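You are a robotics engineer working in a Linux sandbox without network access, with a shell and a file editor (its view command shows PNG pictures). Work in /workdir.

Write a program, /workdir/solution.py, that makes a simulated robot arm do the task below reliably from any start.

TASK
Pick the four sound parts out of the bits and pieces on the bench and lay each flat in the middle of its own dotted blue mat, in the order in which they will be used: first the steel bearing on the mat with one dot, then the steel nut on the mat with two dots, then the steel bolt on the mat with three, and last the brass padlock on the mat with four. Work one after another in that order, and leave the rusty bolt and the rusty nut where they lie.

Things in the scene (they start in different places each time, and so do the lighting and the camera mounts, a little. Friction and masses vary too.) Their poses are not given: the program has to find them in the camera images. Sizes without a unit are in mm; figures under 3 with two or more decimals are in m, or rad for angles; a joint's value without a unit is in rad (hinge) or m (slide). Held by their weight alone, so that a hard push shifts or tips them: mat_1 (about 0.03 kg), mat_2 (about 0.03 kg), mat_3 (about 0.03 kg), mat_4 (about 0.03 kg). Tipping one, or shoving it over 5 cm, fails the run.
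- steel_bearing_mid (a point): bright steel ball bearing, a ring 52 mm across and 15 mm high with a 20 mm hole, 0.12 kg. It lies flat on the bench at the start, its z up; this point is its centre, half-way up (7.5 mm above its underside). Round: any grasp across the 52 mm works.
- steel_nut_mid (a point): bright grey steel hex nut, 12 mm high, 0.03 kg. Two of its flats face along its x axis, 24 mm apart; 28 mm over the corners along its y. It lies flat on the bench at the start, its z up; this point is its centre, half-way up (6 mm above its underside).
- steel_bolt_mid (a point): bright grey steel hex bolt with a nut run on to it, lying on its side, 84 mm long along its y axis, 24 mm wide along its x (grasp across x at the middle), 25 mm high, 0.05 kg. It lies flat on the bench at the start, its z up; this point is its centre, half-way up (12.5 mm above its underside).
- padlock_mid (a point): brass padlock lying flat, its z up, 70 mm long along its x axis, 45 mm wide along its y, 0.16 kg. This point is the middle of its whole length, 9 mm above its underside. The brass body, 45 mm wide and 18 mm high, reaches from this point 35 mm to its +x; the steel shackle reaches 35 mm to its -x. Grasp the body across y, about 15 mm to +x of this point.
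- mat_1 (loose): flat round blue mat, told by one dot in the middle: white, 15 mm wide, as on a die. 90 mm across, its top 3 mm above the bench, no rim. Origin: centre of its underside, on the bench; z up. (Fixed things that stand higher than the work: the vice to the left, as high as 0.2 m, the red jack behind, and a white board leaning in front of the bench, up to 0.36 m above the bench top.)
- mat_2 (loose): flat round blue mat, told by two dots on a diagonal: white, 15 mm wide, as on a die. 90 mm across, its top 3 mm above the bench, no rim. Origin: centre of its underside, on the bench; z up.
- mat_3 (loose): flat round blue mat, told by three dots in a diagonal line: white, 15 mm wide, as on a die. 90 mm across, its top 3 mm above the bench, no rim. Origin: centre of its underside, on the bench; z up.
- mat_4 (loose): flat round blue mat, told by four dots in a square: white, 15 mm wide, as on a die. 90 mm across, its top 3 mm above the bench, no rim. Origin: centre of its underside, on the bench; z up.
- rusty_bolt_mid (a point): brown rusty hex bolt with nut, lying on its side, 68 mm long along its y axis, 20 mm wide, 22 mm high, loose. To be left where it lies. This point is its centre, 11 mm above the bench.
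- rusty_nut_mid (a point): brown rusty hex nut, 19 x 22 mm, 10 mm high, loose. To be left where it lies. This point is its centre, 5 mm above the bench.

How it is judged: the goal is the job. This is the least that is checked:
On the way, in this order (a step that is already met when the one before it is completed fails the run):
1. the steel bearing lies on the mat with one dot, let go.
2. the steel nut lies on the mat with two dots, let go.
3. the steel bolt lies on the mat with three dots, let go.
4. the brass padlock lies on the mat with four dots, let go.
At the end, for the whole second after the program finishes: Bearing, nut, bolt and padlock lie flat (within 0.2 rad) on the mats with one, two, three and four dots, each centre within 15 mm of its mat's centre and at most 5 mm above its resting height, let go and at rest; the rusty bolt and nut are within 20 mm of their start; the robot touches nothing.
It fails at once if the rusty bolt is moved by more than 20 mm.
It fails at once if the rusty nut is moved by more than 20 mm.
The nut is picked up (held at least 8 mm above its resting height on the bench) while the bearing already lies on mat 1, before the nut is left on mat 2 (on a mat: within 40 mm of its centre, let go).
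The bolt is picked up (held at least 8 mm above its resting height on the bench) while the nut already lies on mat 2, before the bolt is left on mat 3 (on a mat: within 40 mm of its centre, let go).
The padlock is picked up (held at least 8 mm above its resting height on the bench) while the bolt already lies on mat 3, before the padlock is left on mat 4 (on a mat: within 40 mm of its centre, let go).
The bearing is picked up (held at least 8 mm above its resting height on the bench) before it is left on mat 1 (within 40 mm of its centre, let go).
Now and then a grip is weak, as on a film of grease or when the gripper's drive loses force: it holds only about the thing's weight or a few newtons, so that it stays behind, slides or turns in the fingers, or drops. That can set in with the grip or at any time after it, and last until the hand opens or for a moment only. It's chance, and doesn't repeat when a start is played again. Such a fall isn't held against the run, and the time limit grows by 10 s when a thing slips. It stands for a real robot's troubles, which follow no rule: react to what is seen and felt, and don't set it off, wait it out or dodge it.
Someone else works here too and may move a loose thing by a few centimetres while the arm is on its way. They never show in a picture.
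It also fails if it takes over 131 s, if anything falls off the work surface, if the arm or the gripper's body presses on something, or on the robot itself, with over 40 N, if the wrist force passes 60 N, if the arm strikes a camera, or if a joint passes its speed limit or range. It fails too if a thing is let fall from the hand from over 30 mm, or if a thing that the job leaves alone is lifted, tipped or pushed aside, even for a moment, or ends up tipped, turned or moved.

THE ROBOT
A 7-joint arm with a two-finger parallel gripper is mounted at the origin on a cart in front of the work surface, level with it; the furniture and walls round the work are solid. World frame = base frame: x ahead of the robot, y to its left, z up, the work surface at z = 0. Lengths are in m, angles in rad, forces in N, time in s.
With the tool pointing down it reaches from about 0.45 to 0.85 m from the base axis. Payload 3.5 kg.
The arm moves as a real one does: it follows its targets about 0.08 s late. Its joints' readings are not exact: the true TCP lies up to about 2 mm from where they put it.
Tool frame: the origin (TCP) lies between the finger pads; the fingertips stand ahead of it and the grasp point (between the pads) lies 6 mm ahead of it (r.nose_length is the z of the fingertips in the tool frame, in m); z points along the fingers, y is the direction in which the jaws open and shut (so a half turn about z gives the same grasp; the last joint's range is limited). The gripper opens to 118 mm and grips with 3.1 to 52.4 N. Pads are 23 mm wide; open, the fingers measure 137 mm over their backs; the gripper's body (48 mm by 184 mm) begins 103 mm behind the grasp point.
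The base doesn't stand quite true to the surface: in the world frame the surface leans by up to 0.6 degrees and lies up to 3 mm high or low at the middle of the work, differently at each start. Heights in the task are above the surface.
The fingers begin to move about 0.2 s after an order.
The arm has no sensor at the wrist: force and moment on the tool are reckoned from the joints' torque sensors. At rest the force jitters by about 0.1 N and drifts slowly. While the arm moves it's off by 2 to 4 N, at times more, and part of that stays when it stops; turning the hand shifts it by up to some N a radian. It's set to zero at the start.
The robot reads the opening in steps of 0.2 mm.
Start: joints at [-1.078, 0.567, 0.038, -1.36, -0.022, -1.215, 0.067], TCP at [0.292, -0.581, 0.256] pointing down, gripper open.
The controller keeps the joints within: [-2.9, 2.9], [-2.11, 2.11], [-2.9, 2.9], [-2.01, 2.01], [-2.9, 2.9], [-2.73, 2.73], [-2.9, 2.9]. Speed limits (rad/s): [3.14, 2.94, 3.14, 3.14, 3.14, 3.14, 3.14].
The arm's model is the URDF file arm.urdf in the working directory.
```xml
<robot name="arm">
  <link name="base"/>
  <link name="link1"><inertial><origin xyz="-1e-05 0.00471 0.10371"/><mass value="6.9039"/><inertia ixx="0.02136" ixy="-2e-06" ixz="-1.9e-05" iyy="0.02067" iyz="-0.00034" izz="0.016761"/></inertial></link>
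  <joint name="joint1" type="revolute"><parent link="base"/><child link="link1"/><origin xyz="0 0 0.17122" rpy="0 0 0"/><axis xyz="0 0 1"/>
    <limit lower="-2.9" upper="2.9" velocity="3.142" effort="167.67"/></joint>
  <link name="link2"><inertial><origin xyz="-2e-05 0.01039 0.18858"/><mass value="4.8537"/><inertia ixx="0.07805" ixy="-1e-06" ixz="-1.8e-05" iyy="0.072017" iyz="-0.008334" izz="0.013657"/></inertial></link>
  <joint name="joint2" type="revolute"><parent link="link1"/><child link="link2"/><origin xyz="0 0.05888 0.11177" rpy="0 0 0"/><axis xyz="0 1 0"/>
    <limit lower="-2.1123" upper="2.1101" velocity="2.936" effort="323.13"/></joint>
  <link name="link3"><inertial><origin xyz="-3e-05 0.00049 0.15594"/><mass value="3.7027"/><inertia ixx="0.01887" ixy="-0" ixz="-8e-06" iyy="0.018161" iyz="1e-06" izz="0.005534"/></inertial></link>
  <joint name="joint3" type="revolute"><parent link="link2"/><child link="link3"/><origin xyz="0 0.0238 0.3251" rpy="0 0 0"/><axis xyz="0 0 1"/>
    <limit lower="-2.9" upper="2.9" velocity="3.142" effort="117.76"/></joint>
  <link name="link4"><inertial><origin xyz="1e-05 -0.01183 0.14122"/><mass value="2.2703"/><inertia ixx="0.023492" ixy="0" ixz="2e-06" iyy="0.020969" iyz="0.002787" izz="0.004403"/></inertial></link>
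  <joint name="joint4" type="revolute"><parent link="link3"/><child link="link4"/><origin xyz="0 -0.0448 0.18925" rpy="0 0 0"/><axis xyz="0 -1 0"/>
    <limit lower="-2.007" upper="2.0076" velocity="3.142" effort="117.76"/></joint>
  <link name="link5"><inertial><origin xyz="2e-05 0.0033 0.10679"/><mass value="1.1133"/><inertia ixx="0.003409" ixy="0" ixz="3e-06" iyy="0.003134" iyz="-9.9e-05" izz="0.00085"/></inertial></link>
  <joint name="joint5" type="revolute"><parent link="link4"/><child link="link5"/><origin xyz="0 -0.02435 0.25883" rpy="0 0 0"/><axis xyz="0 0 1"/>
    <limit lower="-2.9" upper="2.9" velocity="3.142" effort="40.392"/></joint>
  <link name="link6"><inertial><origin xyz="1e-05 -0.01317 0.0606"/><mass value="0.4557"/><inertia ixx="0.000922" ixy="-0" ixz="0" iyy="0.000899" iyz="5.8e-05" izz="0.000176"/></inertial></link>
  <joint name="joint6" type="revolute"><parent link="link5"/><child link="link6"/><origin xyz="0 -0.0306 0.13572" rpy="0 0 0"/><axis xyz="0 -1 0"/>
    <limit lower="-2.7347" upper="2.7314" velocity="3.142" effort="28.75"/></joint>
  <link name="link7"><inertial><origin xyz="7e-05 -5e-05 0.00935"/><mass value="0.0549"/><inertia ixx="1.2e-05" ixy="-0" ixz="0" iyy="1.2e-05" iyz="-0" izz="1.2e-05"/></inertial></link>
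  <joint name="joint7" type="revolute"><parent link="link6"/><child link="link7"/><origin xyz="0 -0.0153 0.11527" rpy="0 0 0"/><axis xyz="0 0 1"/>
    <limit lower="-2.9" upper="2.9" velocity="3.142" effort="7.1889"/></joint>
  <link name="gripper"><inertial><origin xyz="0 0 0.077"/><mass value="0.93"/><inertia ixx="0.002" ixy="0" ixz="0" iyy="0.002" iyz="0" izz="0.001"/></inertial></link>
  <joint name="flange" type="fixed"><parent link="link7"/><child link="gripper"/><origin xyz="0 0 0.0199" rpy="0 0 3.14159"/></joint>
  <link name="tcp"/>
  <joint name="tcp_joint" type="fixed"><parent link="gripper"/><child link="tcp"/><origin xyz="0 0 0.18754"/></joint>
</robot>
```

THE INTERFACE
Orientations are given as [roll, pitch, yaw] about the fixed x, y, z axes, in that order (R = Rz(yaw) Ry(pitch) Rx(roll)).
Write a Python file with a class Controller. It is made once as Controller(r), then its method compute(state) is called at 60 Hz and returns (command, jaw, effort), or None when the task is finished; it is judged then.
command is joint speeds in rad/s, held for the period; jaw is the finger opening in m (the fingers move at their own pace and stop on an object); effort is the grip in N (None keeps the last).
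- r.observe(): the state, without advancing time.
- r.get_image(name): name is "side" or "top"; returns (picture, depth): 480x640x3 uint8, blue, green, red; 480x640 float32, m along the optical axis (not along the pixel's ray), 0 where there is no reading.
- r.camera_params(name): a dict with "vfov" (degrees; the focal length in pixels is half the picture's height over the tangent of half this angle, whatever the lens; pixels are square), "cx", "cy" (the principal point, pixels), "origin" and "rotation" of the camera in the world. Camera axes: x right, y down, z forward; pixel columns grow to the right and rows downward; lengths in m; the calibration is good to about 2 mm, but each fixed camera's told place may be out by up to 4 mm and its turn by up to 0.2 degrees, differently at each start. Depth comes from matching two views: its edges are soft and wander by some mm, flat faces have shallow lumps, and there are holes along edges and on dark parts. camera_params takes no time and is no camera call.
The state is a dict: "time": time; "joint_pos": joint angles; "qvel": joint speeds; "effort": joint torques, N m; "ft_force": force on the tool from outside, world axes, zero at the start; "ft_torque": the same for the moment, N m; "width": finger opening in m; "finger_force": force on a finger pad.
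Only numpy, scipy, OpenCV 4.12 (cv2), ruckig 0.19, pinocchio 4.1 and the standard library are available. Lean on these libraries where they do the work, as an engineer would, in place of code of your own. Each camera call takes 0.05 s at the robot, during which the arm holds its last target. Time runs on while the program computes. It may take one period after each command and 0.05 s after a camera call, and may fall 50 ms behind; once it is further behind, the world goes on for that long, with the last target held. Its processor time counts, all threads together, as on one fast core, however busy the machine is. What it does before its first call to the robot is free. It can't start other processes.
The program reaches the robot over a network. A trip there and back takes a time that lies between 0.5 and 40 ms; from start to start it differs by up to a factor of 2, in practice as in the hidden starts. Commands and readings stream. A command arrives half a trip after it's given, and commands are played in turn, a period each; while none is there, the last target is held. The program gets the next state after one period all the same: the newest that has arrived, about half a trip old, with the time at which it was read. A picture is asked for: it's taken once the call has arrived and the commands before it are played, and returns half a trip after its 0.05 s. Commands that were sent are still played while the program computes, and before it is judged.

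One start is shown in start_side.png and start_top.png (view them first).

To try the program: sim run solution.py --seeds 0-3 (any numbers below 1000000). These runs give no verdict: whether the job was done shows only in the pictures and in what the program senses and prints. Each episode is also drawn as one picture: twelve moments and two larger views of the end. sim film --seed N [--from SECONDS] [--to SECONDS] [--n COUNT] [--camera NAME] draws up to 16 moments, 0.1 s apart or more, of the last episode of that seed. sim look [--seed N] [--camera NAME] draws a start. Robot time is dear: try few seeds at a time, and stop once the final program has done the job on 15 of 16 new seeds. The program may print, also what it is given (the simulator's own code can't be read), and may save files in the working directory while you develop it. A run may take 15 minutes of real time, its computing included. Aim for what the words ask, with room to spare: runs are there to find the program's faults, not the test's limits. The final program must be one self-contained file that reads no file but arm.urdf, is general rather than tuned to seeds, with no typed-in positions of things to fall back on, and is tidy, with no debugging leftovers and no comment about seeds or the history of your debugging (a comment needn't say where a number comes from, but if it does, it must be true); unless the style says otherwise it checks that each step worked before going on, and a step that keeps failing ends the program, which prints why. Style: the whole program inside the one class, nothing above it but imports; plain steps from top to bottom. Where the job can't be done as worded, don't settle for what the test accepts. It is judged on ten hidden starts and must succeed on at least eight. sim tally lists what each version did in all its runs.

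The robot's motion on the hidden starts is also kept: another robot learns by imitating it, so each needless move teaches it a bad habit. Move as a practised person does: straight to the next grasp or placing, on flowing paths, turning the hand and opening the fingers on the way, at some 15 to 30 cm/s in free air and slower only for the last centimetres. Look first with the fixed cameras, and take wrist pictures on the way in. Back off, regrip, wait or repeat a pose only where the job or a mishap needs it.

View /workdir/start_side.png

View /workdir/start_top.png

```bash
cd /workdir; ls -la; sim --help; sim run --help; sim look --help; sim film --help; nproc; python3 -V
```

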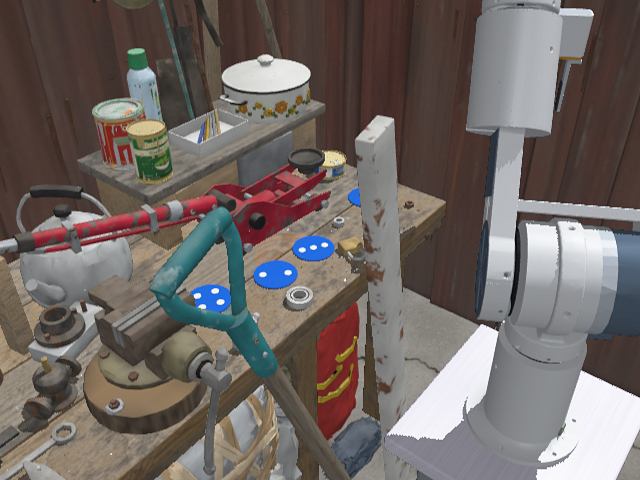

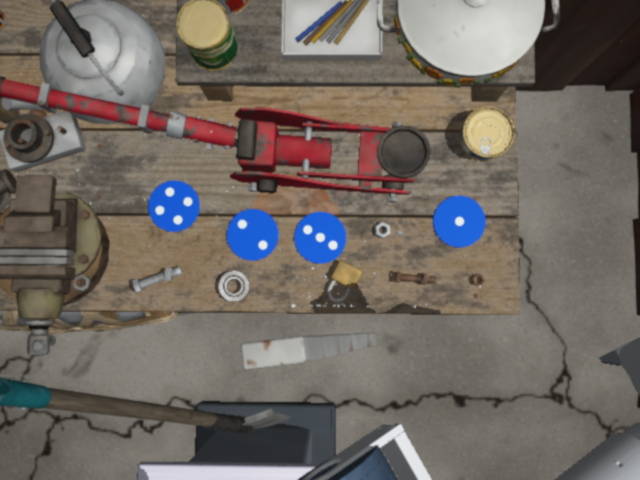

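```text
total 832
drwxr-xr-x  3 agent agent   4096 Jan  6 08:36 .
drwxr-xr-x 23 root  root    4096 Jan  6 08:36 ..
-rw-r--r--  1 agent agent   3471 Jan  1  1970 arm.urdf
drwxr-xr-x  2 agent agent   4096 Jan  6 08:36 pics
-rw-r--r--  1 agent agent 462887 Jan  1  1970 start_side.png
-rw-r--r--  1 agent agent 367366 Jan  1  1970 start_top.png
usage: sim [-h] {run,look,film,tally} ...

positional arguments:
  {run,look,film,tally}

options:
  -h, --help            show this help message and exit
usage: sim run [-h] [--seeds SEEDS] [--film] program

positional arguments:
  program

options:
  -h, --help     show this help message and exit
  --seeds SEEDS
  --film
usage: sim look [-h] [--seed SEED] [--camera CAMERA]

options:
  -h, --help       show this help message and exit
  --seed SEED
  --camera CAMERA
usage: sim film [-h] [--seed SEED] [--from START] [--to STOP] [--n N]
                [--camera CAMERA]

options:
  -h, --help       show this help message and exit
  --seed SEED
  --from START
  --to STOP
  --n N
  --camera CAMERA
4
Python 3.13.15
```

```bash
cd /workdir; mkdir -p d; cat > dump.py <<'E'
import numpy as np, pickle, time, os
class Controller:
    def __init__(s,r):
        s.r=r
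        D={}
        for n in ("top","side"):
            D[n]=[r.get_image(n) for _ in range(3 if n=="top" else 1)]; D[n+"p"]=r.camera_params(n)
        D['s']=r.observe(); D['nose']=r.nose_length
        print(D['topp'],D['sidep'],D['s'],D['nose'],[a for a in dir(r) if a[0]!='_'])
        pickle.dump(D,open("d/%d.pk"%time.time_ns(),"wb"))
    def compute(s,st): return None
E
time sim run dump.py --seeds 0-7; ls d pics
```

```text
seed 0: ran (1.59 s)
  peaks (forces smoothed over 0.04 s; joint_speed as a share of its limit): {'wrist_N': 0.11, 'joint_speed': 0.0}
  printed:
    {'vfov': 33.467600917546875, 'cx': 313.2582367599622, 'cy': 238.23797578021632, 'origin': array([ 0.42740285, -0.13501604,  1.35589433]), 'rotation': array([-3.06613181,  0.00376905, -1.56669407])} {'vfov': 41.337874549679036, 'cx': 317.4277707309981, 'cy': 236.04076648715082, 'origin': array([-0.18143851,  0.68659042,  0.80828524]), 'rotation': array([-2.18088174,  0.01707153, -2.46993062])} {'time': 0.2833, 'joint_pos': array([-1.07819891,  0.56742782,  0.0386068 , -1.36061683, -0.02200791,
           -1.21530022,  0.06700988]), 'qvel': array([ 0.00076529, -0.00051737, -0.00063666, -0.00060848,  0.00074011,
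            0.00095871, -0.00036334]), 'effort': array([-1.09630221e-01, -5.87898275e+01, -1.68660430e+00,  1.18811415e+01,
           -5.69642234e-01,  1.32141669e-02,  8.78202287e-03]), 'ft_force': array([-0.01097641, -0.07410699, -0.00071332]), 'ft_torque': array([-0.00608203,  0.00157942,  0.00395079]), 'finger_force': 0.0, 'width': 0.11798600000000001} 0.017 ['Unreachable', 'camera_params', 'get_image', 'nose_length', 'observe']
seed 1: ran (1.57 s)
  peaks (forces smoothed over 0.04 s; joint_speed as a share of its limit): {'wrist_N': 0.1, 'joint_speed': 0.0}
  printed:
    {'vfov': 33.467600917546875, 'cx': 313.2582367599622, 'cy': 238.23797578021632, 'origin': array([ 0.4406004 , -0.13817531,  1.35077338]), 'rotation': array([-3.09889663, -0.00761889, -1.59010755])} {'vfov': 41.337874549679036, 'cx': 317.4277707309981, 'cy': 236.04076648715082, 'origin': array([-0.15720518,  0.69672852,  0.82882392]), 'rotation': array([-2.20258079e+00, -2.18116647e-04, -2.48667208e+00])} {'time': 0.2667, 'joint_pos': array([-1.0782085 ,  0.56743452,  0.03859045, -1.360615  , -0.02201329,
           -1.21530086,  0.06699965]), 'qvel': array([ 6.36765340e-04, -6.98205057e-04, -7.49304106e-04, -5.93516604e-04,
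            1.12915559e-03, -9.86619089e-05,  3.18179531e-04]), 'effort': array([ 2.71345705e-01, -5.85913642e+01, -1.55890954e+00,  1.62402732e+01,
           -5.60799071e-01,  8.00847170e-03,  1.60247482e-03]), 'ft_force': array([-0.03714215,  0.0365099 , -0.01517944]), 'ft_torque': array([0.0011504 , 0.00787799, 0.01248383]), 'finger_force': 0.0, 'width': 0.11798600000000001} 0.017 ['Unreachable', 'camera_params', 'get_image', 'nose_length', 'observe']
seed 2: ran (1.6 s)
  peaks (forces smoothed over 0.04 s; joint_speed as a share of its limit): {'wrist_N': 0.11, 'joint_speed': 0.0}
  printed:
    {'vfov': 33.467600917546875, 'cx': 313.2582367599622, 'cy': 238.23797578021632, 'origin': array([ 0.41151458, -0.15503325,  1.37605124]), 'rotation': array([-3.06821127,  0.01143742, -1.59987134])} {'vfov': 41.337874549679036, 'cx': 317.4277707309981, 'cy': 236.04076648715082, 'origin': array([-0.16096876,  0.68429877,  0.82252283]), 'rotation': array([-2.19479331,  0.02666299, -2.45868308])} {'time': 0.2917, 'joint_pos': array([-1.07819548,  0.56742636,  0.03861029, -1.36061279, -0.02201114,
           -1.21529927,  0.06699821]), 'qvel': array([ 0.00057358, -0.00035493, -0.00060309, -0.00069662,  0.00041309,
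            0.00148547, -0.00016711]), 'effort': array([-2.30395662e-01, -5.88892172e+01, -1.70577853e+00,  1.18408498e+01,
           -5.72200612e-01,  1.84508171e-02, -3.17515405e-02]), 'ft_force': array([0.02914362, 0.01430679, 0.01924155]), 'ft_torque': array([-0.00425943, -0.00156864,  0.00738572]), 'finger_force': 0.0, 'width': 0.11798600000000001} 0.017 ['Unreachable', 'camera_params', 'get_image', 'nose_length', 'observe']
seed 3: ran (1.61 s)
  peaks (forces smoothed over 0.04 s; joint_speed as a share of its limit): {'wrist_N': 0.12, 'joint_speed': 0.0}
  printed:
    {'vfov': 33.467600917546875, 'cx': 313.2582367599622, 'cy': 238.23797578021632, 'origin': array([ 0.41581413, -0.14997948,  1.36889782]), 'rotation': array([-3.07307403,  0.00737076, -1.58332433])} {'vfov': 41.337874549679036, 'cx': 317.4277707309981, 'cy': 236.04076648715082, 'origin': array([-0.18996972,  0.68430613,  0.80793833]), 'rotation': array([-2.19057914, -0.01520421, -2.41825928])} {'time': 0.3, 'joint_pos': array([-1.0781837 ,  0.56743885,  0.03861944, -1.36061282, -0.02201466,
           -1.2152965 ,  0.06699849]), 'qvel': array([ 9.09460029e-06, -3.02782736e-04, -2.44914996e-04,  2.81255702e-04,
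           -2.76387269e-04, -2.22824258e-04,  6.08688185e-04]), 'effort': array([-3.18989763e-01, -5.93865098e+01, -1.77925950e+00,  1.18492191e+01,
           -6.13990972e-01, -2.77182971e-03,  2.31262068e-02]), 'ft_force': array([-0.05505173,  0.02437946, -0.00972204]), 'ft_torque': array([ 0.00523547,  0.002212  , -0.00370605]), 'finger_force': 0.0, 'width': 0.11798600000000001} 0.017 ['Unreachable', 'camera_params', 'get_image', 'nose_length', 'observe']
seed 4: ran (1.62 s)
  peaks (forces smoothed over 0.04 s; joint_speed as a share of its limit): {'wrist_N': 0.11, 'joint_speed': 0.0}
  printed:
    {'vfov': 33.467600917546875, 'cx': 313.2582367599622, 'cy': 238.23797578021632, 'origin': array([ 0.43912315, -0.13803761,  1.35115622]), 'rotation': array([-3.06950356, -0.00833083, -1.60235172])} {'vfov': 41.337874549679036, 'cx': 317.4277707309981, 'cy': 236.04076648715082, 'origin': array([-0.17007604,  0.69969488,  0.82985683]), 'rotation': array([-2.18030964, -0.02639443, -2.44267899])} {'time': 0.3083, 'joint_pos': array([-1.07820835,  0.56743409,  0.03859667, -1.36061442, -0.02201364,
           -1.21529673,  0.06700201]), 'qvel': array([-1.14334763e-03,  3.47978041e-05, -4.24019988e-05, -4.37592480e-04,
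            5.47528446e-04, -4.28426136e-04, -8.95028059e-05]), 'effort': array([ 2.49537819e-01, -5.93082740e+01, -1.63625233e+00,  1.18313109e+01,
           -5.73639040e-01,  2.85864341e-02, -1.94861774e-03]), 'ft_force': array([ 0.00711326, -0.02125621,  0.00187059]), 'ft_torque': array([-0.00506338, -0.00209734, -0.00623125]), 'finger_force': 0.0, 'width': 0.11798600000000001} 0.017 ['Unreachable', 'camera_params', 'get_image', 'nose_length', 'observe']
seed 5: ran (1.57 s)
  peaks (forces smoothed over 0.04 s; joint_speed as a share of its limit): {'wrist_N': 0.12, 'joint_speed': 0.0}
  printed:
    {'vfov': 33.467600917546875, 'cx': 313.2582367599622, 'cy': 238.23797578021632, 'origin': array([ 0.40524599, -0.15170061,  1.37627281]), 'rotation': array([-3.05860559,  0.00630596, -1.58930752])} {'vfov': 41.337874549679036, 'cx': 317.4277707309981, 'cy': 236.04076648715082, 'origin': array([-0.15184503,  0.67930386,  0.81494373]), 'rotation': array([-2.21013151,  0.02327206, -2.47282411])} {'time': 0.2667, 'joint_pos': array([-1.07818502,  0.56742534,  0.0386032 , -1.36061515, -0.02201364,
           -1.21530028,  0.06700249]), 'qvel': array([ 5.09440778e-04,  3.20845541e-05, -2.17256695e-05,  2.93572560e-04,
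           -3.44549571e-05, -7.00019603e-05,  5.28933908e-04]), 'effort': array([-1.86736319e-01, -5.83494121e+01, -1.70751266e+00,  1.18620183e+01,
           -5.77288028e-01,  1.84513619e-02,  5.26693665e-04]), 'ft_force': array([ 0.02639475, -0.07319055,  0.02438669]), 'ft_torque': array([-0.01477596,  0.01004083, -0.00218107]), 'finger_force': 0.0, 'width': 0.11798600000000001} 0.017 ['Unreachable', 'camera_params', 'get_image', 'nose_length', 'observe']
seed 6: ran (1.57 s)
  peaks (forces smoothed over 0.04 s; joint_speed as a share of its limit): {'wrist_N': 0.1, 'joint_speed': 0.0}
  printed:
    {'vfov': 33.467600917546875, 'cx': 313.2582367599622, 'cy': 238.23797578021632, 'origin': array([ 0.42347751, -0.16149089,  1.37967627]), 'rotation': array([-3.07915674,  0.00585698, -1.54774115])} {'vfov': 41.337874549679036, 'cx': 317.4277707309981, 'cy': 236.04076648715082, 'origin': array([-0.17200276,  0.68269794,  0.83226506]), 'rotation': array([-2.21039601, -0.00485271, -2.43862205])} {'time': 0.2583, 'joint_pos': array([-1.07820967,  0.56743177,  0.03860024, -1.36061122, -0.02201099,
           -1.21530361,  0.06699607]), 'qvel': array([ 3.00183198e-05, -5.61372957e-04,  3.31725746e-04, -1.00491404e-03,
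            4.03040959e-04,  5.26358926e-04, -1.35358073e-03]), 'effort': array([ 1.98242722e-01, -5.83397705e+01, -1.56503998e+00,  1.18341543e+01,
           -5.55321306e-01,  8.69782201e-03,  4.60575171e-03]), 'ft_force': array([-0.01977119, -0.00532735,  0.02368951]), 'ft_torque': array([0.00296011, 0.00973207, 0.00289816]), 'finger_force': 0.0, 'width': 0.11798600000000001} 0.017 ['Unreachable', 'camera_params', 'get_image', 'nose_length', 'observe']
seed 7: ran (1.59 s)
  peaks (forces smoothed over 0.04 s; joint_speed as a share of its limit): {'wrist_N': 0.11, 'joint_speed': 0.0}
  printed:
    {'vfov': 33.467600917546875, 'cx': 313.2582367599622, 'cy': 238.23797578021632, 'origin': array([ 0.42492861, -0.13987085,  1.34750722]), 'rotation': array([-3.08109537, -0.01828444, -1.58756645])} {'vfov': 41.337874549679036, 'cx': 317.4277707309981, 'cy': 236.04076648715082, 'origin': array([-0.18302203,  0.66447768,  0.79861615]), 'rotation': array([-2.18000982, -0.00947668, -2.42964308])} {'time': 0.2833, 'joint_pos': array([-1.07818949,  0.5674351 ,  0.03861163, -1.36061227, -0.02201283,
           -1.21530029,  0.06700372]), 'qvel': array([ 7.88320892e-05,  9.86597541e-04,  8.71013745e-04, -3.60748127e-04,
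           -8.28617813e-04,  1.46931820e-04, -3.22472476e-04]), 'effort': array([-3.61189882e-01, -5.87382663e+01, -1.82326058e+00,  1.18652896e+01,
           -5.97412852e-01,  3.26921286e-02, -2.34130085e-03]), 'ft_force': array([-0.00594117,  0.04586856, -0.0182057 ]), 'ft_torque': array([-0.00404336, -0.00238387, -0.00101769]), 'finger_force': 0.0, 'width': 0.11798600000000001} 0.017 ['Unreachable', 'camera_params', 'get_image', 'nose_length', 'observe']
8 run
d:
1799224693410375124.pk
1799224693412586764.pk
1799224693442239783.pk
1799224693449378142.pk
1799224700015496391.pk
1799224700056243948.pk
1799224700087449717.pk
1799224700346051031.pk

pics:

real	0m15.383s
user	0m0.021s
sys	0m0.004s
```

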